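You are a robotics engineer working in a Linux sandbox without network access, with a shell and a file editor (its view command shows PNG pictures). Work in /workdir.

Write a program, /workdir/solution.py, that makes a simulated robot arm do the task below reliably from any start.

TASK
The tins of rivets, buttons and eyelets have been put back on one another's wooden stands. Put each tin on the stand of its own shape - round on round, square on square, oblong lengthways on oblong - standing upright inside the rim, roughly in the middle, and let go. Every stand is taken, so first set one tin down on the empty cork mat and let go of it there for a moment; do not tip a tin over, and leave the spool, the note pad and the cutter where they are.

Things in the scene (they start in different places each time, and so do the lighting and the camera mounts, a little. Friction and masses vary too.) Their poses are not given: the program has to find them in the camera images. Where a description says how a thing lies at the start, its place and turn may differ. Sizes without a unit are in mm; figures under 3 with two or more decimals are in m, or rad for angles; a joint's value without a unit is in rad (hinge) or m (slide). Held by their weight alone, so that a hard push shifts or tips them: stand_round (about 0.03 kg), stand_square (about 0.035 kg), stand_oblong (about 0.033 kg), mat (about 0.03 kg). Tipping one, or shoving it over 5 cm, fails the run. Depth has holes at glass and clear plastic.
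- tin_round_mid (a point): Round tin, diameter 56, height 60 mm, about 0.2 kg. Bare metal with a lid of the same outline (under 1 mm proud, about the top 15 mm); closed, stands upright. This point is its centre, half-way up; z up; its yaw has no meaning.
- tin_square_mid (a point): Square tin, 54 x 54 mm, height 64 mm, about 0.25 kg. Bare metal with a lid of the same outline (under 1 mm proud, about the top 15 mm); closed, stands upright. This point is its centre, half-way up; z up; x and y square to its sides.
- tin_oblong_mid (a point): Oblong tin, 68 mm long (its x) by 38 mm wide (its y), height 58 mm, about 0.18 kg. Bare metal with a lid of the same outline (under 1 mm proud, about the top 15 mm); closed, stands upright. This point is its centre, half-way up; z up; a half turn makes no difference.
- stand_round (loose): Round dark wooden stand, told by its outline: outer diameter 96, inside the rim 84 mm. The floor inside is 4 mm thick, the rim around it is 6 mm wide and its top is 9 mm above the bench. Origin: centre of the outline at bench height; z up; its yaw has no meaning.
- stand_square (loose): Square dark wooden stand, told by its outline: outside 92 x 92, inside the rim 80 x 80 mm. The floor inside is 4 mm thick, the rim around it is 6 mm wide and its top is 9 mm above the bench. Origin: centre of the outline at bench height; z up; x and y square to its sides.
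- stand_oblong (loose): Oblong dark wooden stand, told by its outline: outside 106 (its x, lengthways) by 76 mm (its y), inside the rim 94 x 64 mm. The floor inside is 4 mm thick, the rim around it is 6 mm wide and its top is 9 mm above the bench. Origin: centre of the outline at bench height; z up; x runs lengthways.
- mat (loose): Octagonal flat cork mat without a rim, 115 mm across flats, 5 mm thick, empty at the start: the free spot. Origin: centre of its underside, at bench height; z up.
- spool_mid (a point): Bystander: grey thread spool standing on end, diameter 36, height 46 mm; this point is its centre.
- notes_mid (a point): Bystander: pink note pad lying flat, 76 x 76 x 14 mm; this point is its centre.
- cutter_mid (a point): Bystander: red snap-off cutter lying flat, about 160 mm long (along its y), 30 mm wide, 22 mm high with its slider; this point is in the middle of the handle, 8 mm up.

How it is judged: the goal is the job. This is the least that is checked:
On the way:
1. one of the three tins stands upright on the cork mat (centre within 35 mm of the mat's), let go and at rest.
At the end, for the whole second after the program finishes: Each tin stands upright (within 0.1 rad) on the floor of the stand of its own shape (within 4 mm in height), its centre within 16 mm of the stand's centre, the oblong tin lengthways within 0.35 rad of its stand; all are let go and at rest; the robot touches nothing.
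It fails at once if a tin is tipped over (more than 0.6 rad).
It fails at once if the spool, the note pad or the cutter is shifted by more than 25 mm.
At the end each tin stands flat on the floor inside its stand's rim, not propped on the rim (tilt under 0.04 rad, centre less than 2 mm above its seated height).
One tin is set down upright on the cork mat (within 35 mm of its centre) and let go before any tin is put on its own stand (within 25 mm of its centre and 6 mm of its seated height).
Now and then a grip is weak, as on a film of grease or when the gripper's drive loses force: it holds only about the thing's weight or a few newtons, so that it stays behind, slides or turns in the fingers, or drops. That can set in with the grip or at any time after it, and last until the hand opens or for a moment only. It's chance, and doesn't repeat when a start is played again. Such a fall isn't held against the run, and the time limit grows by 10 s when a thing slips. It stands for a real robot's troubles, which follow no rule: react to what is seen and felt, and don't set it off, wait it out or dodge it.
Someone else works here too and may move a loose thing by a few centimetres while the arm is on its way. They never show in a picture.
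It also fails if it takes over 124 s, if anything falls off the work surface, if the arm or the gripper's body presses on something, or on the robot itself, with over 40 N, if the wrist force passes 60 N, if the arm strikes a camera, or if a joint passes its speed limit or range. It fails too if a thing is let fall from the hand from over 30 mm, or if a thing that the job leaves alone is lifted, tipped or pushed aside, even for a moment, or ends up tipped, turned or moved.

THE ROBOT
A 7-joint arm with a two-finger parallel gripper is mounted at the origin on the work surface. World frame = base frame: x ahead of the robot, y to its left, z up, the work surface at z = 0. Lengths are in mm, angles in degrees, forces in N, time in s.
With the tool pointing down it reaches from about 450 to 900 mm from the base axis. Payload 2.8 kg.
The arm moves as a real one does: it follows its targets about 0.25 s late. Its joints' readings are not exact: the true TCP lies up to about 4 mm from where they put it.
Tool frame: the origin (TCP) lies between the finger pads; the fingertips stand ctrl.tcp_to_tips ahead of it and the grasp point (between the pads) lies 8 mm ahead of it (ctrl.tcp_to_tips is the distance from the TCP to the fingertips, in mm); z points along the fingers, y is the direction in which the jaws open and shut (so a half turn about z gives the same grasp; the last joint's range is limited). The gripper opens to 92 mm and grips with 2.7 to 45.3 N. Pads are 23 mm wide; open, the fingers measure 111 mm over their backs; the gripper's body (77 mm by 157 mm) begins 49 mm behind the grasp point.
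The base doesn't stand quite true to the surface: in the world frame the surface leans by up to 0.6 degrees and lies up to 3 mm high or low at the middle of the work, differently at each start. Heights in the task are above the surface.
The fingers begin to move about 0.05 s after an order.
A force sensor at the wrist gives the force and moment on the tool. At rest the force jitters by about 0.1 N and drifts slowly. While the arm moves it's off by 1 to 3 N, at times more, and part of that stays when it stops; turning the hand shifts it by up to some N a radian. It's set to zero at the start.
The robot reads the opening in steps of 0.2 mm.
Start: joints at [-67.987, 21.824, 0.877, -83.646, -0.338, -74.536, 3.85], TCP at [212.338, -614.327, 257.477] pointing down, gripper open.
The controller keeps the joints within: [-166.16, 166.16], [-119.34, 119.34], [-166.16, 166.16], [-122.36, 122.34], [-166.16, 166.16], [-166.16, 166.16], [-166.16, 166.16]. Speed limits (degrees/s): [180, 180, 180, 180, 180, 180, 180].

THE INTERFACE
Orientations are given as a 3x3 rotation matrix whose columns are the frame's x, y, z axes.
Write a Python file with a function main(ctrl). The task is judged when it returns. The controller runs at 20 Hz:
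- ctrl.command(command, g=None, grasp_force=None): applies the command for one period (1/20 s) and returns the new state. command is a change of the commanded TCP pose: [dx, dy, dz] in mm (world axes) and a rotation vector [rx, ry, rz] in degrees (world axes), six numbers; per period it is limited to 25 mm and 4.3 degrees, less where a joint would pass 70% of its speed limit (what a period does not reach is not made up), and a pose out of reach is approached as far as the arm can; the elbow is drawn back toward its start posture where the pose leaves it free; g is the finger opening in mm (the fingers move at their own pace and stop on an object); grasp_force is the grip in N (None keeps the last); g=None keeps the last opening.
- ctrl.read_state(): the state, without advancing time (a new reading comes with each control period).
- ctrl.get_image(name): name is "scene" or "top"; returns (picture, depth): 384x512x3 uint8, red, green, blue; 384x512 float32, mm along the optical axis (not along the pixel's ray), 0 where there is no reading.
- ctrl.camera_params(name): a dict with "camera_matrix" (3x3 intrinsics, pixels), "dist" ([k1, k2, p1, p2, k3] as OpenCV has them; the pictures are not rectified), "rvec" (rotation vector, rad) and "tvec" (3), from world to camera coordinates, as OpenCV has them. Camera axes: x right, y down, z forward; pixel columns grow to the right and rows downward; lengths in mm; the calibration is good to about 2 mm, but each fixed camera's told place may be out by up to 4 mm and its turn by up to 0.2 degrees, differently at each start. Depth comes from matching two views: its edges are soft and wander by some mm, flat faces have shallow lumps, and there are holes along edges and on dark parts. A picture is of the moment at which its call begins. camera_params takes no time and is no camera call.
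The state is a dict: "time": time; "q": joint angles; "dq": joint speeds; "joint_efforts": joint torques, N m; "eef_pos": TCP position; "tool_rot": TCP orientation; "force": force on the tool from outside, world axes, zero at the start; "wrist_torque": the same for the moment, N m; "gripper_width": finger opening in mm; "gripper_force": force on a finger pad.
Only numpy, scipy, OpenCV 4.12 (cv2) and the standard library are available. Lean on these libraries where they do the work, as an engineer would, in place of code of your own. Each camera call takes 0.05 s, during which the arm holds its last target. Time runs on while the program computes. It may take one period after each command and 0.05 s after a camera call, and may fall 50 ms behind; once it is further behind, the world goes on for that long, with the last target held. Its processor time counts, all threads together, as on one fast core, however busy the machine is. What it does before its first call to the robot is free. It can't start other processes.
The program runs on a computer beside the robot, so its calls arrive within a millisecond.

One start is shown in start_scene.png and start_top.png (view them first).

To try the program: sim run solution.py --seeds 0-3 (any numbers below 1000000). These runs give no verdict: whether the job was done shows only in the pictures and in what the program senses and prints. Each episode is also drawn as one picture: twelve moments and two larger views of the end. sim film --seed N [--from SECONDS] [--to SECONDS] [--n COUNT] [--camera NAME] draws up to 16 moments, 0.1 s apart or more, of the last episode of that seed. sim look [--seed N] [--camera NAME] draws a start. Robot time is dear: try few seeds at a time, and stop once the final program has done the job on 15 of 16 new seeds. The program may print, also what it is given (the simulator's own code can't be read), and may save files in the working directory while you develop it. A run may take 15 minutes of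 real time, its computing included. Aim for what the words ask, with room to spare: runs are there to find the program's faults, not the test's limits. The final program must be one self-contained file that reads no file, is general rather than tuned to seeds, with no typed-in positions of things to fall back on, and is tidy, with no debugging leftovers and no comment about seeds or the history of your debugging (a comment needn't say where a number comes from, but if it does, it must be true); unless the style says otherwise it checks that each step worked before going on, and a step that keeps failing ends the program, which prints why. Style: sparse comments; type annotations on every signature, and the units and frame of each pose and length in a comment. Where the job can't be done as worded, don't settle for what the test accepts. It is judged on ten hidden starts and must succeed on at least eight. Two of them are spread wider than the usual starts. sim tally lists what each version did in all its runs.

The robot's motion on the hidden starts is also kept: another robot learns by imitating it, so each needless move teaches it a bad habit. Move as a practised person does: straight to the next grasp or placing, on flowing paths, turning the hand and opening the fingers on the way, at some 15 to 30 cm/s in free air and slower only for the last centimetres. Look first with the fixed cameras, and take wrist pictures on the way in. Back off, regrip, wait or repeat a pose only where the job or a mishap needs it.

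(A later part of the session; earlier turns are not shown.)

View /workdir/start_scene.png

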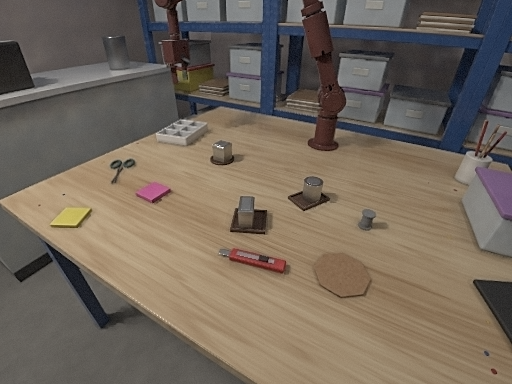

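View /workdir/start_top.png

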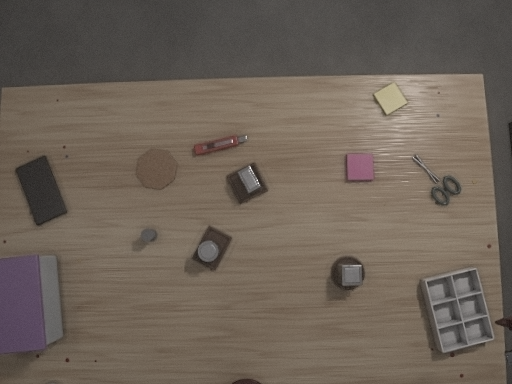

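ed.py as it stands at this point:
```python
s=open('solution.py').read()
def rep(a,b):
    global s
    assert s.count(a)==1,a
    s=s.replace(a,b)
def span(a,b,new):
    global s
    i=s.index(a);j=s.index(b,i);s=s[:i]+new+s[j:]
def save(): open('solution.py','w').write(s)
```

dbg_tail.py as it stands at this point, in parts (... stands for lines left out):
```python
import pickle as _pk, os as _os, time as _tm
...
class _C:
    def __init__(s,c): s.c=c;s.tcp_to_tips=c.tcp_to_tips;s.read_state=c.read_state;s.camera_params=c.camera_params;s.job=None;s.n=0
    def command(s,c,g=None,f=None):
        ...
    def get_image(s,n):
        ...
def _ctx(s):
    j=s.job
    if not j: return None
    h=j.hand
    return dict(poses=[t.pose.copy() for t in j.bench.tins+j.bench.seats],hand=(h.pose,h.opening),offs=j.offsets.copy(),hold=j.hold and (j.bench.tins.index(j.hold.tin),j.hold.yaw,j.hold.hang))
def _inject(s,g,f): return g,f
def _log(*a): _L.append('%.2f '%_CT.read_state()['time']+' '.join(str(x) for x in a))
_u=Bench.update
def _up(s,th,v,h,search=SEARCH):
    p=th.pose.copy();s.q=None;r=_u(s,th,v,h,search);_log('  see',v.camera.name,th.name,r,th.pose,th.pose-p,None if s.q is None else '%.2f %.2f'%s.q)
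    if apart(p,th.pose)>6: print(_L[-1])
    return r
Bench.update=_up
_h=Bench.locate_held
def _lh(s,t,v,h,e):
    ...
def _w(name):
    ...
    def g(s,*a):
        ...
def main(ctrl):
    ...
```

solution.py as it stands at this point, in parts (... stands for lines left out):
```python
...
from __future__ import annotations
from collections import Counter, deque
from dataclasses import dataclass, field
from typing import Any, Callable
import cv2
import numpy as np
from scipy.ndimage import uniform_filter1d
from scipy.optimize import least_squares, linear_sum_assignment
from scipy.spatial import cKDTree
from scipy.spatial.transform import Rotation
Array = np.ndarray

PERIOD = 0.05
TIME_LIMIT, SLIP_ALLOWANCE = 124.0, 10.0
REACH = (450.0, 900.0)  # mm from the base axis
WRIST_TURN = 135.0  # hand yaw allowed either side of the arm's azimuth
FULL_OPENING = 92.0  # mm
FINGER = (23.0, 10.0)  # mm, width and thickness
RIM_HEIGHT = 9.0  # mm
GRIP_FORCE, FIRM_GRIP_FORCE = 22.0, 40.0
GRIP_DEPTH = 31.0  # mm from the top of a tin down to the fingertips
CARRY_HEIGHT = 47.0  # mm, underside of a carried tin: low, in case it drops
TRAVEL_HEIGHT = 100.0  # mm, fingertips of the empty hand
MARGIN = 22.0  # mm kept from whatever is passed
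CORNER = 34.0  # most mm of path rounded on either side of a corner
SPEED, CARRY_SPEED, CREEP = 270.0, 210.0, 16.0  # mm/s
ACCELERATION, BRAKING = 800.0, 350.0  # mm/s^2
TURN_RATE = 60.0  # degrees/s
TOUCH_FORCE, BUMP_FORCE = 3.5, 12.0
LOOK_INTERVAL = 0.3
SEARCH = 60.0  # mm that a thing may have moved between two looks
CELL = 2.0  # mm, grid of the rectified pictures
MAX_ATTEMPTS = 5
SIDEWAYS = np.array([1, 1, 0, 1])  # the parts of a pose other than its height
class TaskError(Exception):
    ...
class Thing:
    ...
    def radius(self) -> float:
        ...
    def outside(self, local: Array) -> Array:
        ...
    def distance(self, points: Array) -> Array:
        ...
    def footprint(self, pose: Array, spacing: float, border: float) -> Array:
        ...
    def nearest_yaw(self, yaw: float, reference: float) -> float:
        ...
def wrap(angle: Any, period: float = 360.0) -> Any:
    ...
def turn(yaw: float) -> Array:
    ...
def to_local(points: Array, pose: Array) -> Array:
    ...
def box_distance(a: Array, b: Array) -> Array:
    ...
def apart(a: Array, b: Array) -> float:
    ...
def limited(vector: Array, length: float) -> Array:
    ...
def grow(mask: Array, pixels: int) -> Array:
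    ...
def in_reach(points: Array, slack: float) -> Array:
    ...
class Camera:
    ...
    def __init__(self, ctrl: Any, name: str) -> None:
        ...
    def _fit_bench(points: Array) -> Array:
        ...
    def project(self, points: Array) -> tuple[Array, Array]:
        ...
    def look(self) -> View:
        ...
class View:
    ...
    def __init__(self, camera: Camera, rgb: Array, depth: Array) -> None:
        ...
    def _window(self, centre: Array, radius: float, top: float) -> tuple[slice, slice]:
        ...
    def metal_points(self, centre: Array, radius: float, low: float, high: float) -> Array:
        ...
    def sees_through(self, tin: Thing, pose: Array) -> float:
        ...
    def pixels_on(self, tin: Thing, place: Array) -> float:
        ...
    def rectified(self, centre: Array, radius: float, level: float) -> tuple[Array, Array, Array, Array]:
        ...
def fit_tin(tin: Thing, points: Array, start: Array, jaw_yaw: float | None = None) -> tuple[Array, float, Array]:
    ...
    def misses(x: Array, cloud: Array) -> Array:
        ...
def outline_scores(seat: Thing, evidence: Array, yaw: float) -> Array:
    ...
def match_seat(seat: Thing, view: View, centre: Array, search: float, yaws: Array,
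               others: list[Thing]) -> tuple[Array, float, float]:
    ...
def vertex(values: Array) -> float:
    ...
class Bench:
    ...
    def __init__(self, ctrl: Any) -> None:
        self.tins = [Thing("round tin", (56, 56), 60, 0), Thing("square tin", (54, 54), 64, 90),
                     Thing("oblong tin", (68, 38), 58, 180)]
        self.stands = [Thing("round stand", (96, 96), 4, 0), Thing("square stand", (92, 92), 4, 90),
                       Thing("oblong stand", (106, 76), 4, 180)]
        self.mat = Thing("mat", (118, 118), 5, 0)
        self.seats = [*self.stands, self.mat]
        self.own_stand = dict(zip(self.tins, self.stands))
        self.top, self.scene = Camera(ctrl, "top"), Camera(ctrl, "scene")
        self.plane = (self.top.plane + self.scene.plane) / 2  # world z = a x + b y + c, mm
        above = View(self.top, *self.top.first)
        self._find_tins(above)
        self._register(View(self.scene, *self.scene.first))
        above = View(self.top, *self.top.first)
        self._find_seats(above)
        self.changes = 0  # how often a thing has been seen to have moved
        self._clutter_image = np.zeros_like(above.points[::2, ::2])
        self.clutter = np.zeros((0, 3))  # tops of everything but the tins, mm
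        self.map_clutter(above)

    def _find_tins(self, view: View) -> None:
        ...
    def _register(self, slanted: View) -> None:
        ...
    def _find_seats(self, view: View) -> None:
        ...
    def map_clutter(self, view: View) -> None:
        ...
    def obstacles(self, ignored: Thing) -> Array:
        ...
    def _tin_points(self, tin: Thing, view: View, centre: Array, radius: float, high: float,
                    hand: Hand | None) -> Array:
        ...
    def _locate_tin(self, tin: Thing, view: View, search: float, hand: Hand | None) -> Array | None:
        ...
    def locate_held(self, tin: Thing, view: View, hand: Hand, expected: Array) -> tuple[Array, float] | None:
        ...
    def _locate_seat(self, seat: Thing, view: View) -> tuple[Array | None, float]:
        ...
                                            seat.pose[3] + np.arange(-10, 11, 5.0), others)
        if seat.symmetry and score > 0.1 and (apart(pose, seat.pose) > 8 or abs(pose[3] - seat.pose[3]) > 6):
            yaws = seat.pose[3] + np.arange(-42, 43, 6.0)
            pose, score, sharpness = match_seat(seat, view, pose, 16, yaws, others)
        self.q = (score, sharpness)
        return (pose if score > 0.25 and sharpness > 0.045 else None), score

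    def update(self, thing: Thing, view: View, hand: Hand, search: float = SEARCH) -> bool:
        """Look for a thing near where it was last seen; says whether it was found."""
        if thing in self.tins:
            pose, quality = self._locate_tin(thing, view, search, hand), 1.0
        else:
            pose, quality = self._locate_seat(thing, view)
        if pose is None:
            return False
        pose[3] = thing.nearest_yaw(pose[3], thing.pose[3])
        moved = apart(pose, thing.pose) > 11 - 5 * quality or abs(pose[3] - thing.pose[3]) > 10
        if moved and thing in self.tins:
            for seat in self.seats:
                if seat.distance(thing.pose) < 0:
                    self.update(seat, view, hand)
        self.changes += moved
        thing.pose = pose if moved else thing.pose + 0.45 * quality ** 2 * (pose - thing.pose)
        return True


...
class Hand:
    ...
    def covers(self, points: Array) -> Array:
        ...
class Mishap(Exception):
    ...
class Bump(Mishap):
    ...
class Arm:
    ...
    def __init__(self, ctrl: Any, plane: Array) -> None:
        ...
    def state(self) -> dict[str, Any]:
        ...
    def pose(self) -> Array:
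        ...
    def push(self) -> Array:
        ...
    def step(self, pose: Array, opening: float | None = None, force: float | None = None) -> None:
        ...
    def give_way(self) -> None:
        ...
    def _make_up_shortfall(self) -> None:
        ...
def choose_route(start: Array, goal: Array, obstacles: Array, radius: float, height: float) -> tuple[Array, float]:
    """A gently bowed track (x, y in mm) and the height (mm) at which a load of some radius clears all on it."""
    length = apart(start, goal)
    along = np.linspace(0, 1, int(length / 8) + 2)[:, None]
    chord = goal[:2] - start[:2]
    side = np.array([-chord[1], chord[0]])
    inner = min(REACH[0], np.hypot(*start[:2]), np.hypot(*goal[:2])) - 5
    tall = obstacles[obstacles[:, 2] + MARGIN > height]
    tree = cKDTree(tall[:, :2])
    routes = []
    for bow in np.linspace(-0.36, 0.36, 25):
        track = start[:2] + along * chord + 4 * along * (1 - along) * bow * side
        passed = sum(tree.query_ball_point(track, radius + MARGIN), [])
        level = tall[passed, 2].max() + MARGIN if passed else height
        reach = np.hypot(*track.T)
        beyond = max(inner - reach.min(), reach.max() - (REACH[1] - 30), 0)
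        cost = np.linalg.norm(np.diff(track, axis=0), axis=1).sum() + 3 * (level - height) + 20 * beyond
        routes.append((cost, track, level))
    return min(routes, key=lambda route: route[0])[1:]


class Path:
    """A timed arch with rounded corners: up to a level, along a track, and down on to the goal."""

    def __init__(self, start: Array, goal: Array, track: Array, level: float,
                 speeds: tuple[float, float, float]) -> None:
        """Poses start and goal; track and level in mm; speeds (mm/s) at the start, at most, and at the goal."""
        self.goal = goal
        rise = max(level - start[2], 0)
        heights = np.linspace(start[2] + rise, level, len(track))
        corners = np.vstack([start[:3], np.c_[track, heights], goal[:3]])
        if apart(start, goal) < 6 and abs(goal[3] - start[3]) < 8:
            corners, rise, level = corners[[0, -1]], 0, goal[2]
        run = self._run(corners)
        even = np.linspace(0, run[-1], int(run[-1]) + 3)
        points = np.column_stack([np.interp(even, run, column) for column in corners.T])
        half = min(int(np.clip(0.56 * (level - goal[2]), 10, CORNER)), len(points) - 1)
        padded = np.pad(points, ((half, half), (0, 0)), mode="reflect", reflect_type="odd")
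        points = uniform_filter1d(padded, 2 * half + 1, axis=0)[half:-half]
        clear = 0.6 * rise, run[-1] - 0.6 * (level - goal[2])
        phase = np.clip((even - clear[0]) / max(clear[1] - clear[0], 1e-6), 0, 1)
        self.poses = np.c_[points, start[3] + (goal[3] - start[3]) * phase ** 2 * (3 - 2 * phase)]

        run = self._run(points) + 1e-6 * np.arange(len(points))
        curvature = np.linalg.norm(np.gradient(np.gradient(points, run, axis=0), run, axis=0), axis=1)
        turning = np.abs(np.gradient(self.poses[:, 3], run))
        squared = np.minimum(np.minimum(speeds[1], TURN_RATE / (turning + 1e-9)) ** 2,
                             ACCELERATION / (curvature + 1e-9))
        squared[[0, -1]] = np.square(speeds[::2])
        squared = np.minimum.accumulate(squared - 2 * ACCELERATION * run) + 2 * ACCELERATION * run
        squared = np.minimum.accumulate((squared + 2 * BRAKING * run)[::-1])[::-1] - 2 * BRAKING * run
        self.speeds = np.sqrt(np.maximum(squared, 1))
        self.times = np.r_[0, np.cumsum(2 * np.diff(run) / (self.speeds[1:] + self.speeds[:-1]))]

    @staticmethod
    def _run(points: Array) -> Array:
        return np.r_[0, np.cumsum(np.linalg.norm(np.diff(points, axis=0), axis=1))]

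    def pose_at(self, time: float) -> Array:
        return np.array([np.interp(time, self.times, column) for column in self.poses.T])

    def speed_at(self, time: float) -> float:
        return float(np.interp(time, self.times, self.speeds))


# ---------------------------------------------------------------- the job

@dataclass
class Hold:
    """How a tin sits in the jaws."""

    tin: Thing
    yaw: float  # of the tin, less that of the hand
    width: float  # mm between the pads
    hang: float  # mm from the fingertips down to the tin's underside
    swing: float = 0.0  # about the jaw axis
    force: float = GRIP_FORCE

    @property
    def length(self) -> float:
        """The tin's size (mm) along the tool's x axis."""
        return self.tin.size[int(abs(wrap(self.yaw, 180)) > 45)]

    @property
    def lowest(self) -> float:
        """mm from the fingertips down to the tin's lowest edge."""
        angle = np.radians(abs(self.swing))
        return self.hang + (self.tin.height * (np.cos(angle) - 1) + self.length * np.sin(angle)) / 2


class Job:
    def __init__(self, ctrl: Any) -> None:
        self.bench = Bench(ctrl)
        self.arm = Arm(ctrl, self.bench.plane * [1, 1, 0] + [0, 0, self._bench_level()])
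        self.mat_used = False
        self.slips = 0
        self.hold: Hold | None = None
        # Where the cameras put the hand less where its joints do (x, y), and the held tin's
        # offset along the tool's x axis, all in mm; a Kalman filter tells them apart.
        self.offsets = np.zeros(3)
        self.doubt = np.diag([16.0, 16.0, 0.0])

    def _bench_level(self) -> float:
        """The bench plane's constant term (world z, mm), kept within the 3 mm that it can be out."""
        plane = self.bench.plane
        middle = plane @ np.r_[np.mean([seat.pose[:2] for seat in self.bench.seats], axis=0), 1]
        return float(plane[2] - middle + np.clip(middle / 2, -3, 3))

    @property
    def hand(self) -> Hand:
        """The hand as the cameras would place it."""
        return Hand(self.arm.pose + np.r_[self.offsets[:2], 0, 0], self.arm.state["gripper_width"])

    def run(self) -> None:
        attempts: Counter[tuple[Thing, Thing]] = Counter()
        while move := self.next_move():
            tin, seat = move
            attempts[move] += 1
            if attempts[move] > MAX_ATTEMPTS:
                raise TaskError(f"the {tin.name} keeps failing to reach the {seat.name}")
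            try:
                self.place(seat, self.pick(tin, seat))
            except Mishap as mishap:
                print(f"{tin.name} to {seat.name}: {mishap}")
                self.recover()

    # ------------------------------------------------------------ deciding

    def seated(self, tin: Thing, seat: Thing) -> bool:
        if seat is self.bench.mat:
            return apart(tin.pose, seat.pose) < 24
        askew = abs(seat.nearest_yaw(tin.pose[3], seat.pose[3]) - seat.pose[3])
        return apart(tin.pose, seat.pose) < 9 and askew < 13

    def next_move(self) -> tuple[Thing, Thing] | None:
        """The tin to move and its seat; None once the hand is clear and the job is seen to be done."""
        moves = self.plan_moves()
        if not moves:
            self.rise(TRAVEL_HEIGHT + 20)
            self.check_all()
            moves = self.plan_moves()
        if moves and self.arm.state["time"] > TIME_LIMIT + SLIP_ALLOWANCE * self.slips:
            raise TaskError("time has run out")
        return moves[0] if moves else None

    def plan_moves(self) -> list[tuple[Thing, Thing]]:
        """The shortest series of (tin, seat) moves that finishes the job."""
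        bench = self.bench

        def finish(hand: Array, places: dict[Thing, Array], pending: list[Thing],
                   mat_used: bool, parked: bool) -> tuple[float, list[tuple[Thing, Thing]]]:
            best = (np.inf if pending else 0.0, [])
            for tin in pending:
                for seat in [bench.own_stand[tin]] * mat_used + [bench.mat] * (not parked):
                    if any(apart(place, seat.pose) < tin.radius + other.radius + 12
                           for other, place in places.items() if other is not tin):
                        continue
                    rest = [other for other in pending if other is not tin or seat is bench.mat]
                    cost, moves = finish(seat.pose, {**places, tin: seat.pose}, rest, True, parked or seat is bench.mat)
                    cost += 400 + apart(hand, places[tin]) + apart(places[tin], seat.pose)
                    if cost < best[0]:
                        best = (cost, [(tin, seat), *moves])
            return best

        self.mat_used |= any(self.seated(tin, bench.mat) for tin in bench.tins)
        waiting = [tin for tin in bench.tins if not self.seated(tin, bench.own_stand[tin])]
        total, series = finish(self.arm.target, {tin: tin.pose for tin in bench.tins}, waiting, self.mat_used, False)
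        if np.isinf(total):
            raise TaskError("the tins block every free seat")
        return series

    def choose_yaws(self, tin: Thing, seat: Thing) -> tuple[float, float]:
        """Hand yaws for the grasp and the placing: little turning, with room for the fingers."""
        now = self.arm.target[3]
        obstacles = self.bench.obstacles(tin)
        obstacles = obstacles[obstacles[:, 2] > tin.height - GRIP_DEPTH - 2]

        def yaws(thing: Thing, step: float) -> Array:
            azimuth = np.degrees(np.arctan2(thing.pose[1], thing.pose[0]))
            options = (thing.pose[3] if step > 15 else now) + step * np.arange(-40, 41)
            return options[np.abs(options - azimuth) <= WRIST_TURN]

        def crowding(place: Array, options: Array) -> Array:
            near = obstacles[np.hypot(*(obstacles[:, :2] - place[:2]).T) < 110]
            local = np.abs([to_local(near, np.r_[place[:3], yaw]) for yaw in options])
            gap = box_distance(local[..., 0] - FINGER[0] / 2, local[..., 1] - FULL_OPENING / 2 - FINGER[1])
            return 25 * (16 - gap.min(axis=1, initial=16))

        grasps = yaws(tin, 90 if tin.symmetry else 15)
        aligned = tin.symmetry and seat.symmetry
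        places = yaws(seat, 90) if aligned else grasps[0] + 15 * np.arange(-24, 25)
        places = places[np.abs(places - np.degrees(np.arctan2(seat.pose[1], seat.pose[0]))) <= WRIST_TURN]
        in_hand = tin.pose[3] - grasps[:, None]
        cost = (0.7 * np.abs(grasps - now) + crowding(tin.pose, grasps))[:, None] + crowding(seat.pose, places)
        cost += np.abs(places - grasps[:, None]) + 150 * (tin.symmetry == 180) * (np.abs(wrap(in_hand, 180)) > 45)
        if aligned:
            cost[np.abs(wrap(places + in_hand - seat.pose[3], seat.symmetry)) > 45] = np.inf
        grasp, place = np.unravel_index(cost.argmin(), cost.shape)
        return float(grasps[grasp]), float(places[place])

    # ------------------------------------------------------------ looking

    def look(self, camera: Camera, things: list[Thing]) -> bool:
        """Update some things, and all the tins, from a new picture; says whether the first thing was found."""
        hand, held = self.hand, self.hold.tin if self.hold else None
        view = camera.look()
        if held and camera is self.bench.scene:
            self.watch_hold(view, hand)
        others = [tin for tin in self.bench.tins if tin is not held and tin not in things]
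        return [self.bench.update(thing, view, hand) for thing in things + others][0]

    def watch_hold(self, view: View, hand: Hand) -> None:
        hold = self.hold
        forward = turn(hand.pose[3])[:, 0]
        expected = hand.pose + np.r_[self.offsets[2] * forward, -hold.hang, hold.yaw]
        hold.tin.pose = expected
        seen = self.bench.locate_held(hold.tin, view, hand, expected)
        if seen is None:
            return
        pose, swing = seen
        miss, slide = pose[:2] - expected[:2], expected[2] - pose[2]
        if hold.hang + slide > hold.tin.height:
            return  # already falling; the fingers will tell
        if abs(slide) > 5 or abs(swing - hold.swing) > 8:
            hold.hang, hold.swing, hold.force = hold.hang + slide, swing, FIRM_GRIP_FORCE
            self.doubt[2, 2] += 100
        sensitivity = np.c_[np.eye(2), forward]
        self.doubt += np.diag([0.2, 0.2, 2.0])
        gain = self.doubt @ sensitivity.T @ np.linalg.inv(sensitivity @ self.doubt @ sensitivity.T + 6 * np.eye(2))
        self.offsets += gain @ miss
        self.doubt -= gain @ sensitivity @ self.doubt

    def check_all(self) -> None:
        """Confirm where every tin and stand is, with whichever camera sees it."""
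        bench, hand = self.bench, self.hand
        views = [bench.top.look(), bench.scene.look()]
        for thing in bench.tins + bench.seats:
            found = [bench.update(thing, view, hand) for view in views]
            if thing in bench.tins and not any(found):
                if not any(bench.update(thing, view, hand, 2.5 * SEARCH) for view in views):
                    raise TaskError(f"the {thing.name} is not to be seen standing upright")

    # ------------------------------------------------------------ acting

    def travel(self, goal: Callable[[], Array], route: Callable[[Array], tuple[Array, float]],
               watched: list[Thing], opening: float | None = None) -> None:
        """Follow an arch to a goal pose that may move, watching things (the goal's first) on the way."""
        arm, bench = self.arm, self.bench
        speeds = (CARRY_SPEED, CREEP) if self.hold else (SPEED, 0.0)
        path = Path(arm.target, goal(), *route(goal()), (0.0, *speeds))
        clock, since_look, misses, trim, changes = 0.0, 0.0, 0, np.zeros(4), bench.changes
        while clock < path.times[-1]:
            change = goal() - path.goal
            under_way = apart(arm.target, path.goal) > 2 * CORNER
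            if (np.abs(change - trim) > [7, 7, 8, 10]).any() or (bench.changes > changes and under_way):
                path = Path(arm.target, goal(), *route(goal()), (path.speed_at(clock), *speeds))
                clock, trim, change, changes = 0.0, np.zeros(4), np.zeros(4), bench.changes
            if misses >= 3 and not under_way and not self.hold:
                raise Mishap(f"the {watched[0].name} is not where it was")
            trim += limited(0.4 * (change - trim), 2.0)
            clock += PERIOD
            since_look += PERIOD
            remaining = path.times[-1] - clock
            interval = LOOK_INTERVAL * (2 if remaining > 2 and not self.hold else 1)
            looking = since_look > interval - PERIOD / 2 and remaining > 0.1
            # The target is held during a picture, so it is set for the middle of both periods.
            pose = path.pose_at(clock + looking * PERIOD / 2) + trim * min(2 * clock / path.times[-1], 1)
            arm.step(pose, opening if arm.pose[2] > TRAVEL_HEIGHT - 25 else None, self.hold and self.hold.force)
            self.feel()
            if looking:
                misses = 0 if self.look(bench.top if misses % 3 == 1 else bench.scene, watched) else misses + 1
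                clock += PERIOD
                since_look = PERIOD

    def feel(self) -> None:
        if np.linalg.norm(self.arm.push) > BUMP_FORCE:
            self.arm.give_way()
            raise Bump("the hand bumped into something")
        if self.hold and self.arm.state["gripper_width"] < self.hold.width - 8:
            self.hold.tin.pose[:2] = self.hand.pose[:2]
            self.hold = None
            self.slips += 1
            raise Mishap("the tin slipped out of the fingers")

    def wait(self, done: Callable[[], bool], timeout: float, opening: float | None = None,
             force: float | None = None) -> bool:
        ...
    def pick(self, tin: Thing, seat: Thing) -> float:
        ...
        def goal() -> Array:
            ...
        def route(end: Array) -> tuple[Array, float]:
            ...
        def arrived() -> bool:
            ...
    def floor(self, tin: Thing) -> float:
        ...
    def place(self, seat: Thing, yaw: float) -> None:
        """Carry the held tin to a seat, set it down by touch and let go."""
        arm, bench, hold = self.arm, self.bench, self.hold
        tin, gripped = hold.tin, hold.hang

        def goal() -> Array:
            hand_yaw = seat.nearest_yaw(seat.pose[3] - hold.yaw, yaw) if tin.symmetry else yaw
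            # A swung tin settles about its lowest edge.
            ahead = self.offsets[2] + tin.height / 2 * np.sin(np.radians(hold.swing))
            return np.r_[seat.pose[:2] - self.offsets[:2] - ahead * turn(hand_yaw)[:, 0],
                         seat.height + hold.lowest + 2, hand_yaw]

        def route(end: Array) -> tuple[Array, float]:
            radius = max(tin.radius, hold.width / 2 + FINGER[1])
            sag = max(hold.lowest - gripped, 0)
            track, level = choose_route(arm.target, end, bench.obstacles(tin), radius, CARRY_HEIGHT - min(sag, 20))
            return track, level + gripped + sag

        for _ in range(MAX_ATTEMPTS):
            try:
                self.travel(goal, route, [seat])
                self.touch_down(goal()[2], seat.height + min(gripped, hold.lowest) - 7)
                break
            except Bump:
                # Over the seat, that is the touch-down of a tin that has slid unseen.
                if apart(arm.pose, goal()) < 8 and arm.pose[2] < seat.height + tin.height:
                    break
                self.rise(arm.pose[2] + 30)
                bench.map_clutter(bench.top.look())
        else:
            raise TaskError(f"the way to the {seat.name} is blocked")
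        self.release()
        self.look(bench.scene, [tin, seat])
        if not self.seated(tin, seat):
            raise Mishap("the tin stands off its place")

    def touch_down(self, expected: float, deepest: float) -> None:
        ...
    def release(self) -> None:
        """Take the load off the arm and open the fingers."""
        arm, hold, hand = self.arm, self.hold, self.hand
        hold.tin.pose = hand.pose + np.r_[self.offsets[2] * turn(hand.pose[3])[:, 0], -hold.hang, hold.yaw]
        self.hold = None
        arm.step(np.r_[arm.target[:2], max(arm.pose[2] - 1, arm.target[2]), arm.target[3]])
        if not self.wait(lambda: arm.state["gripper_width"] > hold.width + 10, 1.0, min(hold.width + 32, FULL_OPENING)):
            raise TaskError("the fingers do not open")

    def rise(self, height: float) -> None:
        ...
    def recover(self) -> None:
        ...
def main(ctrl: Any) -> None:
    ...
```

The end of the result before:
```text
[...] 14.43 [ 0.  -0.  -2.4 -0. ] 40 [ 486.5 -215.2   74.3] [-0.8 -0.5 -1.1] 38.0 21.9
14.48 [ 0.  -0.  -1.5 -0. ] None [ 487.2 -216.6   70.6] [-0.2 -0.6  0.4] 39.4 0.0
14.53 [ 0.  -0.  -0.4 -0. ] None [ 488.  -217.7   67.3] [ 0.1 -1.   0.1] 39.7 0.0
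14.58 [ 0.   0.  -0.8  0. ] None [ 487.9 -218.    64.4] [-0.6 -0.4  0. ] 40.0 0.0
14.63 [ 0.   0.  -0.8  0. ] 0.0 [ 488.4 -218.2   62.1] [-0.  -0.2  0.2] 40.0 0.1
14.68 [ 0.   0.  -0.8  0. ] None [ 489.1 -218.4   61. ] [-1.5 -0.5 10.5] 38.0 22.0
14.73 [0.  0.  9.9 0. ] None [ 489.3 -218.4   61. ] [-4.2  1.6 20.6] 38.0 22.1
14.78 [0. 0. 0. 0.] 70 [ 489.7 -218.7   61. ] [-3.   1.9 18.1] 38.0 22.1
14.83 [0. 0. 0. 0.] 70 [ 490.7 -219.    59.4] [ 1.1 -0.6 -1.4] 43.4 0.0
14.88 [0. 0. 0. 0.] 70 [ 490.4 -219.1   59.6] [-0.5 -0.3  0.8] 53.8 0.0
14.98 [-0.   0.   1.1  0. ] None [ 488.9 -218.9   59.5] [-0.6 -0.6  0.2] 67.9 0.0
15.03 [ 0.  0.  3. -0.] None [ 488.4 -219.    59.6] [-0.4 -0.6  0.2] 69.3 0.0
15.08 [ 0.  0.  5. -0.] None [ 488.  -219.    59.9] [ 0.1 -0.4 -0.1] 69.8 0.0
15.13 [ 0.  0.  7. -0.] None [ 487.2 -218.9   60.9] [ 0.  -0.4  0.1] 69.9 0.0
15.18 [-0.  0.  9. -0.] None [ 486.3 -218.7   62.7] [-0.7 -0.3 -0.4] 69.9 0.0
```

```bash
cd /workdir; python3 - <<'E'
from ed import *
import ed,re
span("    def update(self, thing","        pose[3] = thing.nearest_yaw",'''    def _track_tin(self, tin: Thing, view: View, hand: Hand) -> Array | None:
        """As _locate_tin, but a tin that is gone from its place, not just hidden, is sought farther afield."""
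        pose = self._locate_tin(tin, view, SEARCH, hand)
        if pose is None and (tin in self.missing or view.sees_through(tin, tin.pose) > 0.4):
            self.missing.add(tin)
            pose = self._locate_tin(tin, view, 2.5 * SEARCH, hand)
        if pose is not None:
            self.missing.discard(tin)
        return pose

    def update(self, thing: Thing, view: View, hand: Hand) -> bool:
        """Look for a thing near where it was last seen; says whether it was found."""
        pose, quality = (self._track_tin(thing, view, hand), 1.0) if thing in self.tins else self._locate_seat(thing, view)
        if pose is None:
            return False
''')
rep("        pose, quality = (self._track_tin(thing, view, hand), 1.0) if thing in self.tins else self._locate_seat(thing, view)\n","""        if thing in self.tins:
            pose, quality = self._track_tin(thing, view, hand), 1.0
        else:
            pose, quality = self._locate_seat(thing, view)
""")
rep("moved = apart(pose, thing.pose) > 11 - 5 * quality or","moved = np.linalg.norm((pose - thing.pose)[:3]) > 11 - 5 * quality or")
rep("        self.changes = 0 ","        self.missing: set[Thing] = set()  # tins that are not where they were last seen\n        self.changes = 0 ")
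span("    def check_all","    # ------------------------------------------------------------ acting",'''    def check_all(self) -> None:
        """Look everything over with both cameras, lifting the hand out of the way if a tin is missing."""
        bench = self.bench
        for _ in range(2):
            hand = self.hand
            views = [bench.top.look(), bench.scene.look()]
            for thing in bench.tins + bench.seats:
                for view in views:
                    bench.update(thing, view, hand)
            if not bench.missing:
                return
            self.rise(2.5 * TRAVEL_HEIGHT)
        raise TaskError(f"the {bench.missing.pop().name} is not to be seen standing upright")

''')
rep('''            if misses >= 3 and not under_way and not self.hold:
''','''            if watched[0] in bench.missing:
''')
rep("            under_way = apart","            under_way = apart")
rep('''            interval = LOOK_INTERVAL * (2 if remaining > 2 and not self.hold else 1)
''','''            if remaining > 2 and not self.hold:
                interval = 2 * LOOK_INTERVAL
            else:
                interval = LOOK_INTERVAL - 2 * PERIOD * (misses > 0 and remaining < 1.2)
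''')
rep('''            self.hold.tin.pose[:2] = self.hand.pose[:2]
''','''            self.hold.tin.pose[:3] = *self.hand.pose[:2], 0.0
            self.bench.missing.add(self.hold.tin)
''')
rep('''        if held and camera is self.bench.scene:
            self.watch_hold(view, hand)
''','''        if held:
            held.pose = self.held_pose(hand)
            if camera is self.bench.scene:
                self.watch_hold(view, hand)
''')
span("    def watch_hold","        seen = self.bench",'''    def held_pose(self, hand: Hand) -> Array:
        return hand.pose + np.r_[self.offsets[2] * turn(hand.pose[3])[:, 0], -self.hold.hang, self.hold.yaw]

    def watch_hold(self, view: View, hand: Hand) -> None:
        """Measure how the tin sits in the jaws, and grip harder if it has slid or swung."""
        hold, expected = self.hold, self.held_pose(hand)
''')
rep("np.c_[np.eye(2), forward]","np.c_[np.eye(2), turn(hand.pose[3])[:, 0]]")
rep('''        arm, hold, hand = self.arm, self.hold, self.hand
        hold.tin.pose = hand.pose + np.r_[self.offsets[2] * turn(hand.pose[3])[:, 0], -hold.hang, hold.yaw]
''','''        arm, hold = self.arm, self.hold
        hold.tin.pose = self.held_pose(self.hand)
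''')
rep('''        if not self.seated(tin, seat):
            raise''','''        if tin in bench.missing or not self.seated(tin, seat):
            raise''')
rep('''        return apart(tin.pose, seat.pose) < 9 and askew < 13
''','''        inside_rim = seat.distance(tin.footprint(tin.pose, 4.0, 0.0)).max() < -RIM_WIDTH - 1
        return apart(tin.pose, seat.pose) < 10 and askew < 13 and inside_rim
''')
rep("RIM_HEIGHT = 9.0  # mm","RIM_HEIGHT, RIM_WIDTH = 9.0, 6.0  # mm")
save()
E
cp solution.py withq.py; sed -i -E '/self\.(q|costs|gaps|scores|mat_score) = /d' solution.py
sed -i 's/def _up(s,th,v,h,search=SEARCH)/def _up(s,th,v,h)/; s/r=_u(s,th,v,h,search)/r=_u(s,th,v,h)/' dbg_tail.py; awk 'length>120{print FILENAME": "FNR}' solution.py; sed -n '/^class Bench/,$p' solution.py
```

```text
class Bench:
    """Where everything is, kept up to date from the two cameras."""

    def __init__(self, ctrl: Any) -> None:
        self.tins = [Thing("round tin", (56, 56), 60, 0), Thing("square tin", (54, 54), 64, 90),
                     Thing("oblong tin", (68, 38), 58, 180)]
        self.stands = [Thing("round stand", (96, 96), 4, 0), Thing("square stand", (92, 92), 4, 90),
                       Thing("oblong stand", (106, 76), 4, 180)]
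        self.mat = Thing("mat", (118, 118), 5, 0)
        self.seats = [*self.stands, self.mat]
        self.own_stand = dict(zip(self.tins, self.stands))
        self.top, self.scene = Camera(ctrl, "top"), Camera(ctrl, "scene")
        self.plane = (self.top.plane + self.scene.plane) / 2  # world z = a x + b y + c, mm
        above = View(self.top, *self.top.first)
        self._find_tins(above)
        self._register(View(self.scene, *self.scene.first))
        above = View(self.top, *self.top.first)
        self._find_seats(above)
        self.missing: set[Thing] = set()  # tins that are not where they were last seen
        self.changes = 0  # how often a thing has been seen to have moved
        self._clutter_image = np.zeros_like(above.points[::2, ::2])
        self.clutter = np.zeros((0, 3))  # tops of everything but the tins, mm
        self.map_clutter(above)

    def _find_tins(self, view: View) -> None:
        height = view.points[..., 2]
        lids = view.valid & in_reach(view.points, 100) & (height > 53) & (height < 80)
        count, labels = cv2.connectedComponents(lids.astype(np.uint8))
        candidates = []
        for label in np.flatnonzero(np.bincount(labels.ravel(), minlength=count)[1:] > 100) + 1:
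            centre, sides, angle = cv2.minAreaRect(view.points[labels == label][:, :2].copy())
            if min(sides) < 28 or max(sides) > 85:
                continue
            start = np.r_[centre, 4, angle if sides[0] > sides[1] else angle + 90]
            points = view.metal_points(start, 48, 25, 85)
            fits = [fit_tin(tin, points, start) for tin in self.tins]
            costs = [np.minimum(miss, 6).mean() + abs(pose[2] - 4) / 4 for pose, _, miss in fits]
            candidates.append(([pose for pose, _, _ in fits], costs))
        if len(candidates) < len(self.tins):
            raise TaskError(f"only {len(candidates)} of the tins can be seen")
        for blob, kind in zip(*linear_sum_assignment([costs for _, costs in candidates])):
            self.tins[kind].pose = candidates[blob][0][kind]

    def _register(self, slanted: View) -> None:
        """Shift both cameras to the middle of where they put the tins."""
        found = [(tin, self._locate_tin(tin, slanted, SEARCH, None)) for tin in self.tins]
        gaps = [pose[:2] - tin.pose[:2] for tin, pose in found if pose is not None]
        if not gaps:
            raise TaskError("the scene camera sees none of the tins")
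        half = np.mean(gaps, axis=0) / 2
        self.top.origin[:2] += half
        self.scene.origin[:2] -= half
        for tin in self.tins:
            tin.pose[:2] += half

    def _find_seats(self, view: View) -> None:
        matches = [[match_seat(stand, view, tin.pose, 30, np.arange(-6, stand.symmetry + 7, 6.0), [])
                    for stand in self.stands] for tin in self.tins]
        scores = np.array([[score for _, score, _ in row] for row in matches])
        areas = [np.prod(stand.size) * (1 if stand.symmetry else np.pi / 4) for stand in self.stands]
        for under, kind in zip(*linear_sum_assignment(scores * areas, maximize=True)):
            if scores[under, kind] < 0.1:
                raise TaskError(f"the {self.stands[kind].name} cannot be found")
            self.stands[kind].pose = matches[under][kind][0]
        middle = np.mean([stand.pose for stand in self.stands], axis=0)
        self.mat.pose, score, _ = match_seat(self.mat, view, middle, 550, np.zeros(1), self.stands)
        if score < 0.2:
            raise TaskError("the mat cannot be found")

    def map_clutter(self, view: View) -> None:
        """Refresh the obstacle points from a top view, wherever the arm does not hide them."""
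        height = cv2.medianBlur(np.where(view.valid, view.points[..., 2], np.float32(0)), 3)
        raised = height > 16
        _, labels = cv2.connectedComponents((raised | ~view.valid).astype(np.uint8))
        open_view = ~grow(np.isin(labels, np.unique(labels[height > 220])), 3)[::2, ::2]
        image = self._clutter_image
        image[open_view] = (view.points[::2, ::2] * (raised & view.valid)[::2, ::2, None])[open_view]
        kept = (image[..., 2] > 0) & in_reach(image, 200)
        kept[kept] = np.min([tin.distance(image[kept]) for tin in self.tins], axis=0) > 14
        image[~kept] = 0
        self.clutter = image[kept]

    def obstacles(self, ignored: Thing) -> Array:
        """Points (mm) on top of everything that stands on the bench, but for one tin."""
        clouds = [self.clutter]
        for tin in self.tins:
            if tin is not ignored:
                lid = tin.footprint(tin.pose, 4.0, 0.0)
                clouds.append(np.c_[lid, np.full(len(lid), tin.pose[2] + tin.height)])
        return np.vstack(clouds)

    def _tin_points(self, tin: Thing, view: View, centre: Array, radius: float, high: float,
                    hand: Hand | None) -> Array:
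        points = view.metal_points(centre, radius, 17, high)
        for other in self.tins:
            if other is not tin:
                points = points[(other.distance(points) > 8) | (points[:, 2] > 80)]
        return points if hand is None else points[~hand.covers(points)]

    def _locate_tin(self, tin: Thing, view: View, search: float, hand: Hand | None) -> Array | None:
        points = self._tin_points(tin, view, tin.pose, search + tin.radius, 88, hand)
        lid = points[points[:, 2] > tin.height - 6]
        if len(lid) < 15:
            return None
        centre = np.median(lid, axis=0)
        points = points[np.hypot(*(points[:, :2] - centre[:2]).T) < tin.radius + 18]
        if len(points) < 0.25 * view.pixels_on(tin, centre):
            return None
        starts = [np.r_[tin.pose[:2], 4, tin.pose[3]]] if apart(centre, tin.pose) < tin.radius else []
        starts += [np.r_[centre[:2], 4, tin.pose[3] + angle] for angle in np.arange(0, tin.symmetry or 1, 45.0)]
        best, best_quality = None, 0.72
        for start in starts:
            pose, _, miss = fit_tin(tin, points, start)
            quality = np.mean(miss < 4) - 2 * view.sees_through(tin, pose)
            if quality > best_quality and -4 < pose[2] < 13:
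                # A part view fits several poses, so a later one has to be clearly better.
                best, best_quality = pose, quality + 0.12
            if best_quality > 0.97:
                break
        return best

    def locate_held(self, tin: Thing, view: View, hand: Hand, expected: Array) -> tuple[Array, float] | None:
        """Pose and swing of a tin in the jaws, or None if it is not clearly seen there."""
        points = self._tin_points(tin, view, expected, tin.radius + 14, hand.pose[2] + 75, hand)
        points = points[(points[:, 2] > expected[2] - GRIP_DEPTH) & (points[:, 2] < hand.pose[2] + GRIP_DEPTH + 12)]
        if len(points) < 0.2 * view.pixels_on(tin, expected):
            return None
        start = expected.copy()
        start[2] = np.percentile(points[:, 2], 95) - tin.height
        pose, swing, miss = fit_tin(tin, points, start, hand.pose[3])
        return (pose, swing) if np.mean(miss < 4) > 0.75 else None

    def _locate_seat(self, seat: Thing, view: View) -> tuple[Array | None, float]:
        """The pose of a seat, if it is seen, and how well (up to 1)."""
        others = [other for other in self.seats if other is not seat]
        pose, score, sharpness = match_seat(seat, view, seat.pose, SEARCH,
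                                            seat.pose[3] + np.arange(-10, 11, 5.0), others)
        if seat.symmetry and score > 0.1 and (apart(pose, seat.pose) > 8 or abs(pose[3] - seat.pose[3]) > 6):
            yaws = seat.pose[3] + np.arange(-42, 43, 6.0)
            pose, score, sharpness = match_seat(seat, view, pose, 16, yaws, others)
        return (pose if score > 0.25 and sharpness > 0.045 else None), score

    def _track_tin(self, tin: Thing, view: View, hand: Hand) -> Array | None:
        """As _locate_tin, but a tin that is gone from its place, not just hidden, is sought farther afield."""
        pose = self._locate_tin(tin, view, SEARCH, hand)
        if pose is None and (tin in self.missing or view.sees_through(tin, tin.pose) > 0.4):
            self.missing.add(tin)
            pose = self._locate_tin(tin, view, 2.5 * SEARCH, hand)
        if pose is not None:
            self.missing.discard(tin)
        return pose

    def update(self, thing: Thing, view: View, hand: Hand) -> bool:
        """Look for a thing near where it was last seen; says whether it was found."""
        if thing in self.tins:
            pose, quality = self._track_tin(thing, view, hand), 1.0
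        else:
            pose, quality = self._locate_seat(thing, view)
        if pose is None:
            return False
        pose[3] = thing.nearest_yaw(pose[3], thing.pose[3])
        moved = np.linalg.norm((pose - thing.pose)[:3]) > 11 - 5 * quality or abs(pose[3] - thing.pose[3]) > 10
        if moved and thing in self.tins:
            for seat in self.seats:
                if seat.distance(thing.pose) < 0:
                    self.update(seat, view, hand)
        self.changes += moved
        thing.pose = pose if moved else thing.pose + 0.45 * quality ** 2 * (pose - thing.pose)
        return True


@dataclass
class Hand:
    """The gripper at one moment."""

    pose: Array  # of the fingertips' midpoint; yaw is that of the tool's x axis
    opening: float  # mm

    def covers(self, points: Array) -> Array:
        """Which points (mm) lie on or beside a finger."""
        along, across = np.abs(to_local(points, self.pose)).T
        return ((along < FINGER[0] / 2 + 6) & (points[:, 2] > self.pose[2] - 6)
                & (across > self.opening / 2 - 5) & (across < self.opening / 2 + FINGER[1] + 10))


# ---------------------------------------------------------------- moving

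class Mishap(Exception):
    """A step went wrong in a way that can be put right."""


class Bump(Mishap):
    """The hand or its load met something too early."""


class Arm:
    """Drives the fingertips' midpoint, with the hand pointing down."""

    def __init__(self, ctrl: Any, plane: Array) -> None:
        self.ctrl, self.plane = ctrl, plane
        state = ctrl.read_state()
        self.target = np.zeros(4)  # pose last ordered
        self.target = self.pose
        self._rotation = Rotation.from_matrix(state["tool_rot"])
        self._recent: deque[Array] = deque(maxlen=5)
        self._forces: deque[Array] = deque([state["force"]], maxlen=12)

    @property
    def state(self) -> dict[str, Any]:
        return self.ctrl.read_state()

    @property
    def pose(self) -> Array:
        """Where the joint readings put the fingertips."""
        state = self.state
        axes = state["tool_rot"]
        x, y, z = state["eef_pos"] + self.ctrl.tcp_to_tips * axes[:, 2]
        yaw = self.target[3] + wrap(np.degrees(np.arctan2(axes[1, 0], axes[0, 0])) - self.target[3])
        return np.array([x, y, z - self.plane @ [x, y, 1], yaw])

    @property
    def push(self) -> Array:
        """The force (world axes) that has come on within the last half second or so."""
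        return self.state["force"] - np.median(self._forces, axis=0)

    def step(self, pose: Array, opening: float | None = None, force: float | None = None) -> None:
        """Order a pose, and optionally an opening (mm) and a grip, for one period."""
        self._forces.append(self.state["force"])
        self._make_up_shortfall()
        shift = limited(pose[:3] - self.target[:3], 24.0)
        wanted = Rotation.from_euler("xz", [180, pose[3]], degrees=True)
        spin = limited((wanted * self._rotation.inv()).as_rotvec(degrees=True), 4.2)
        self._rotation = Rotation.from_rotvec(spin, degrees=True) * self._rotation
        self.target = self.target + np.r_[shift, spin[2]]
        self.ctrl.command(np.r_[shift + [0, 0, self.plane[:2] @ shift[:2]], spin], opening, force)

    def give_way(self) -> None:
        """Take the target back to where the arm is, so that it stops pushing."""
        here = self.pose
        while np.linalg.norm(here[:3] - self.target[:3]) > 5:
            self.step(here)

    def _make_up_shortfall(self) -> None:
        """The controller drops what a period does not reach; that shows once the hand rests over its goal."""
        pose = self.pose
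        self._recent.append(np.r_[pose, self.target] * np.tile(SIDEWAYS, 2))
        error = (pose - self.target) * SIDEWAYS
        steady = len(self._recent) == self._recent.maxlen and np.ptp(self._recent, axis=0).max() < 1
        if steady and np.abs(error).max() > 6:
            self.target = self.target + error
            self._rotation = Rotation.from_euler("z", error[3], degrees=True) * self._rotation
            self._recent.clear()


def choose_route(start: Array, goal: Array, obstacles: Array, radius: float, height: float) -> tuple[Array, float]:
    """A gently bowed track (x, y in mm) and the height (mm) at which a load of some radius clears all on it."""
    length = apart(start, goal)
    along = np.linspace(0, 1, int(length / 8) + 2)[:, None]
    chord = goal[:2] - start[:2]
    side = np.array([-chord[1], chord[0]])
    inner = min(REACH[0], np.hypot(*start[:2]), np.hypot(*goal[:2])) - 5
    tall = obstacles[obstacles[:, 2] + MARGIN > height]
    tree = cKDTree(tall[:, :2])
    routes = []
    for bow in np.linspace(-0.36, 0.36, 25):
        track = start[:2] + along * chord + 4 * along * (1 - along) * bow * side
        passed = sum(tree.query_ball_point(track, radius + MARGIN), [])
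        level = tall[passed, 2].max() + MARGIN if passed else height
        reach = np.hypot(*track.T)
        beyond = max(inner - reach.min(), reach.max() - (REACH[1] - 30), 0)
        cost = np.linalg.norm(np.diff(track, axis=0), axis=1).sum() + 3 * (level - height) + 20 * beyond
        routes.append((cost, track, level))
    return min(routes, key=lambda route: route[0])[1:]


class Path:
    """A timed arch with rounded corners: up to a level, along a track, and down on to the goal."""

    def __init__(self, start: Array, goal: Array, track: Array, level: float,
                 speeds: tuple[float, float, float]) -> None:
        """Poses start and goal; track and level in mm; speeds (mm/s) at the start, at most, and at the goal."""
        self.goal = goal
        rise = max(level - start[2], 0)
        heights = np.linspace(start[2] + rise, level, len(track))
        corners = np.vstack([start[:3], np.c_[track, heights], goal[:3]])
        if apart(start, goal) < 6 and abs(goal[3] - start[3]) < 8:
< truncated lines 287-388 >
...de_rim

    def next_move(self) -> tuple[Thing, Thing] | None:
        """The tin to move and its seat; None once the hand is clear and the job is seen to be done."""
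        moves = self.plan_moves()
        if not moves:
            self.rise(TRAVEL_HEIGHT + 20)
            self.check_all()
            moves = self.plan_moves()
        if moves and self.arm.state["time"] > TIME_LIMIT + SLIP_ALLOWANCE * self.slips:
            raise TaskError("time has run out")
        return moves[0] if moves else None

    def plan_moves(self) -> list[tuple[Thing, Thing]]:
        """The shortest series of (tin, seat) moves that finishes the job."""
        bench = self.bench

        def finish(hand: Array, places: dict[Thing, Array], pending: list[Thing],
                   mat_used: bool, parked: bool) -> tuple[float, list[tuple[Thing, Thing]]]:
            best = (np.inf if pending else 0.0, [])
            for tin in pending:
                for seat in [bench.own_stand[tin]] * mat_used + [bench.mat] * (not parked):
                    if any(apart(place, seat.pose) < tin.radius + other.radius + 12
                           for other, place in places.items() if other is not tin):
                        continue
                    rest = [other for other in pending if other is not tin or seat is bench.mat]
                    cost, moves = finish(seat.pose, {**places, tin: seat.pose}, rest, True, parked or seat is bench.mat)
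                    cost += 400 + apart(hand, places[tin]) + apart(places[tin], seat.pose)
                    if cost < best[0]:
                        best = (cost, [(tin, seat), *moves])
            return best

        self.mat_used |= any(self.seated(tin, bench.mat) for tin in bench.tins)
        waiting = [tin for tin in bench.tins if not self.seated(tin, bench.own_stand[tin])]
        total, series = finish(self.arm.target, {tin: tin.pose for tin in bench.tins}, waiting, self.mat_used, False)
        if np.isinf(total):
            raise TaskError("the tins block every free seat")
        return series

    def choose_yaws(self, tin: Thing, seat: Thing) -> tuple[float, float]:
        """Hand yaws for the grasp and the placing: little turning, with room for the fingers."""
        now = self.arm.target[3]
        obstacles = self.bench.obstacles(tin)
        obstacles = obstacles[obstacles[:, 2] > tin.height - GRIP_DEPTH - 2]

        def yaws(thing: Thing, step: float) -> Array:
            azimuth = np.degrees(np.arctan2(thing.pose[1], thing.pose[0]))
            options = (thing.pose[3] if step > 15 else now) + step * np.arange(-40, 41)
            return options[np.abs(options - azimuth) <= WRIST_TURN]

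        def crowding(place: Array, options: Array) -> Array:
            near = obstacles[np.hypot(*(obstacles[:, :2] - place[:2]).T) < 110]
            local = np.abs([to_local(near, np.r_[place[:3], yaw]) for yaw in options])
            gap = box_distance(local[..., 0] - FINGER[0] / 2, local[..., 1] - FULL_OPENING / 2 - FINGER[1])
            return 25 * (16 - gap.min(axis=1, initial=16))

        grasps = yaws(tin, 90 if tin.symmetry else 15)
        aligned = tin.symmetry and seat.symmetry
        places = yaws(seat, 90) if aligned else grasps[0] + 15 * np.arange(-24, 25)
        places = places[np.abs(places - np.degrees(np.arctan2(seat.pose[1], seat.pose[0]))) <= WRIST_TURN]
        in_hand = tin.pose[3] - grasps[:, None]
        cost = (0.7 * np.abs(grasps - now) + crowding(tin.pose, grasps))[:, None] + crowding(seat.pose, places)
        cost += np.abs(places - grasps[:, None]) + 150 * (tin.symmetry == 180) * (np.abs(wrap(in_hand, 180)) > 45)
        if aligned:
            cost[np.abs(wrap(places + in_hand - seat.pose[3], seat.symmetry)) > 45] = np.inf
        grasp, place = np.unravel_index(cost.argmin(), cost.shape)
        return float(grasps[grasp]), float(places[place])

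    # ------------------------------------------------------------ looking

    def look(self, camera: Camera, things: list[Thing]) -> bool:
        """Update some things, and all the tins, from a new picture; says whether the first thing was found."""
        hand, held = self.hand, self.hold.tin if self.hold else None
        view = camera.look()
        if held:
            held.pose = self.held_pose(hand)
            if camera is self.bench.scene:
                self.watch_hold(view, hand)
        others = [tin for tin in self.bench.tins if tin is not held and tin not in things]
        return [self.bench.update(thing, view, hand) for thing in things + others][0]

    def held_pose(self, hand: Hand) -> Array:
        return hand.pose + np.r_[self.offsets[2] * turn(hand.pose[3])[:, 0], -self.hold.hang, self.hold.yaw]

    def watch_hold(self, view: View, hand: Hand) -> None:
        """Measure how the tin sits in the jaws, and grip harder if it has slid or swung."""
        hold, expected = self.hold, self.held_pose(hand)
        seen = self.bench.locate_held(hold.tin, view, hand, expected)
        if seen is None:
            return
        pose, swing = seen
        miss, slide = pose[:2] - expected[:2], expected[2] - pose[2]
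        if hold.hang + slide > hold.tin.height:
            return  # already falling; the fingers will tell
        if abs(slide) > 5 or abs(swing - hold.swing) > 8:
            hold.hang, hold.swing, hold.force = hold.hang + slide, swing, FIRM_GRIP_FORCE
            self.doubt[2, 2] += 100
        sensitivity = np.c_[np.eye(2), turn(hand.pose[3])[:, 0]]
        self.doubt += np.diag([0.2, 0.2, 2.0])
        gain = self.doubt @ sensitivity.T @ np.linalg.inv(sensitivity @ self.doubt @ sensitivity.T + 6 * np.eye(2))
        self.offsets += gain @ miss
        self.doubt -= gain @ sensitivity @ self.doubt

    def check_all(self) -> None:
        """Look everything over with both cameras, lifting the hand out of the way if a tin is missing."""
        bench = self.bench
        for _ in range(2):
            hand = self.hand
            views = [bench.top.look(), bench.scene.look()]
            for thing in bench.tins + bench.seats:
                for view in views:
                    bench.update(thing, view, hand)
            if not bench.missing:
                return
            self.rise(2.5 * TRAVEL_HEIGHT)
        raise TaskError(f"the {bench.missing.pop().name} is not to be seen standing upright")

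    # ------------------------------------------------------------ acting

    def travel(self, goal: Callable[[], Array], route: Callable[[Array], tuple[Array, float]],
               watched: list[Thing], opening: float | None = None) -> None:
        """Follow an arch to a goal pose that may move, watching things (the goal's first) on the way."""
        arm, bench = self.arm, self.bench
        speeds = (CARRY_SPEED, CREEP) if self.hold else (SPEED, 0.0)
        path = Path(arm.target, goal(), *route(goal()), (0.0, *speeds))
        clock, since_look, misses, trim, changes = 0.0, 0.0, 0, np.zeros(4), bench.changes
        while clock < path.times[-1]:
            change = goal() - path.goal
            under_way = apart(arm.target, path.goal) > 2 * CORNER
            if (np.abs(change - trim) > [7, 7, 8, 10]).any() or (bench.changes > changes and under_way):
                path = Path(arm.target, goal(), *route(goal()), (path.speed_at(clock), *speeds))
                clock, trim, change, changes = 0.0, np.zeros(4), np.zeros(4), bench.changes
            if watched[0] in bench.missing:
                raise Mishap(f"the {watched[0].name} is not where it was")
            trim += limited(0.4 * (change - trim), 2.0)
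            clock += PERIOD
            since_look += PERIOD
            remaining = path.times[-1] - clock
            if remaining > 2 and not self.hold:
                interval = 2 * LOOK_INTERVAL
            else:
                interval = LOOK_INTERVAL - 2 * PERIOD * (misses > 0 and remaining < 1.2)
            looking = since_look > interval - PERIOD / 2 and remaining > 0.1
            # The target is held during a picture, so it is set for the middle of both periods.
            pose = path.pose_at(clock + looking * PERIOD / 2) + trim * min(2 * clock / path.times[-1], 1)
            arm.step(pose, opening if arm.pose[2] > TRAVEL_HEIGHT - 25 else None, self.hold and self.hold.force)
            self.feel()
            if looking:
                misses = 0 if self.look(bench.top if misses % 3 == 1 else bench.scene, watched) else misses + 1
                clock += PERIOD
                since_look = PERIOD

    def feel(self) -> None:
        if np.linalg.norm(self.arm.push) > BUMP_FORCE:
            self.arm.give_way()
            raise Bump("the hand bumped into something")
        if self.hold and self.arm.state["gripper_width"] < self.hold.width - 8:
            self.hold.tin.pose[:3] = *self.hand.pose[:2], 0.0
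            self.bench.missing.add(self.hold.tin)
            self.hold = None
            self.slips += 1
            raise Mishap("the tin slipped out of the fingers")

    def wait(self, done: Callable[[], bool], timeout: float, opening: float | None = None,
             force: float | None = None) -> bool:
        for _ in range(round(timeout / PERIOD)):
            self.arm.step(self.arm.target, opening, force)
            if done():
                return True
        return False

    def pick(self, tin: Thing, seat: Thing) -> float:
        """Grip a tin that is bound for a seat; returns the hand yaw for placing it."""
        arm, bench = self.arm, self.bench
        grasp_yaw, place_yaw = self.choose_yaws(tin, seat)
        in_hand = 90 * round((tin.pose[3] - grasp_yaw) / 90) if tin.symmetry else 0
        width = tin.size[int(in_hand % 180 == 0)]

        def goal() -> Array:
            return np.r_[tin.pose[:2] - self.offsets[:2], self.floor(tin) + tin.height - GRIP_DEPTH,
                         tin.pose[3] - in_hand if tin.symmetry else grasp_yaw]

        def route(end: Array) -> tuple[Array, float]:
            return choose_route(arm.target, end, bench.obstacles(tin), FULL_OPENING / 2 + FINGER[1], TRAVEL_HEIGHT)

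        def arrived() -> bool:
            self.feel()
            return arm.pose[2] - arm.target[2] < 4

        self.travel(goal, route, [tin, seat], min(width + 44, FULL_OPENING))
        self.look(bench.scene, [tin])
        if apart(goal(), arm.target) > 9:
            raise Mishap("the tin has moved")
        self.wait(arrived, 0.6)
        arm.step(arm.target, 0.0, GRIP_FORCE)
        bench.map_clutter(bench.top.look())
        self.wait(lambda: arm.state["gripper_force"] > 1 and arm.state["gripper_width"] < width + 2.5, 0.8)
        if abs(arm.state["gripper_width"] - width) > 3.5:
            raise Mishap(f"the fingers closed to {arm.state['gripper_width']:.0f} mm")
        self.hold = Hold(tin, in_hand, width, arm.pose[2] - self.floor(tin))
        self.offsets[2] = (tin.pose[:2] - self.hand.pose[:2]) @ turn(arm.pose[3])[:, 0]
        self.doubt[2] = self.doubt[:, 2] = [0, 0, 9.0]
        return place_yaw

    def floor(self, tin: Thing) -> float:
        """Height (mm) of what a tin stands on."""
        return max([seat.height for seat in self.bench.seats if seat.distance(tin.pose) < 0], default=0.0)

    def place(self, seat: Thing, yaw: float) -> None:
        """Carry the held tin to a seat, set it down by touch and let go."""
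        arm, bench, hold = self.arm, self.bench, self.hold
        tin, gripped = hold.tin, hold.hang

        def goal() -> Array:
            hand_yaw = seat.nearest_yaw(seat.pose[3] - hold.yaw, yaw) if tin.symmetry else yaw
            # A swung tin settles about its lowest edge.
            ahead = self.offsets[2] + tin.height / 2 * np.sin(np.radians(hold.swing))
            return np.r_[seat.pose[:2] - self.offsets[:2] - ahead * turn(hand_yaw)[:, 0],
                         seat.height + hold.lowest + 2, hand_yaw]

        def route(end: Array) -> tuple[Array, float]:
            radius = max(tin.radius, hold.width / 2 + FINGER[1])
            sag = max(hold.lowest - gripped, 0)
            track, level = choose_route(arm.target, end, bench.obstacles(tin), radius, CARRY_HEIGHT - min(sag, 20))
            return track, level + gripped + sag

        for _ in range(MAX_ATTEMPTS):
            try:
                self.travel(goal, route, [seat])
                self.touch_down(goal()[2], seat.height + min(gripped, hold.lowest) - 7)
                break
            except Bump:
                # Over the seat, that is the touch-down of a tin that has slid unseen.
                if apart(arm.pose, goal()) < 8 and arm.pose[2] < seat.height + tin.height:
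                    break
                self.rise(arm.pose[2] + 30)
                bench.map_clutter(bench.top.look())
        else:
            raise TaskError(f"the way to the {seat.name} is blocked")
        self.release()
        self.look(bench.scene, [tin, seat])
        if tin in bench.missing or not self.seated(tin, seat):
            raise Mishap("the tin stands off its place")

    def touch_down(self, expected: float, deepest: float) -> None:
        """Creep down until the seat takes the load; both are heights (mm) of the fingertips."""
        arm = self.arm
        while arm.pose[2] > deepest and arm.target[2] > deepest - 8:
            if arm.push[2] > (TOUCH_FORCE if arm.pose[2] < expected + 4 else 2 * TOUCH_FORCE):
                return
            arm.step(arm.target - [0, 0, CREEP * PERIOD, 0])

    def release(self) -> None:
        """Take the load off the arm and open the fingers."""
        arm, hold = self.arm, self.hold
        hold.tin.pose = self.held_pose(self.hand)
        self.hold = None
        arm.step(np.r_[arm.target[:2], max(arm.pose[2] - 1, arm.target[2]), arm.target[3]])
        if not self.wait(lambda: arm.state["gripper_width"] > hold.width + 10, 1.0, min(hold.width + 32, FULL_OPENING)):
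            raise TaskError("the fingers do not open")

    def rise(self, height: float) -> None:
        """Lift the fingertips straight up to a height (mm)."""
        arm = self.arm
        if arm.target[2] < height - 3:
            goal = np.r_[arm.target[:2], height, arm.target[3]]
            path = Path(arm.target, goal, np.array([goal[:2]] * 2), height, (0.0, SPEED, 0.0))
            for clock in np.arange(PERIOD, path.times[-1] + PERIOD, PERIOD):
                arm.step(path.pose_at(clock))
        self.wait(lambda: arm.pose[2] > height - 10, 0.5)

    def recover(self) -> None:
        """Open the empty hand, lift it clear and find out how things stand."""
        self.arm.step(self.arm.target, FULL_OPENING)
        self.rise(TRAVEL_HEIGHT)
        self.wait(lambda: np.abs(self.arm.pose - self.arm.target).max() < 4, 0.4)
        self.check_all()


def main(ctrl: Any) -> None:
    cv2.setNumThreads(1)
    try:
        Job(ctrl).run()
    except TaskError as error:
        print(f"Stopped: {error}")
    else:
        print("Every tin stands on its own stand.")
```

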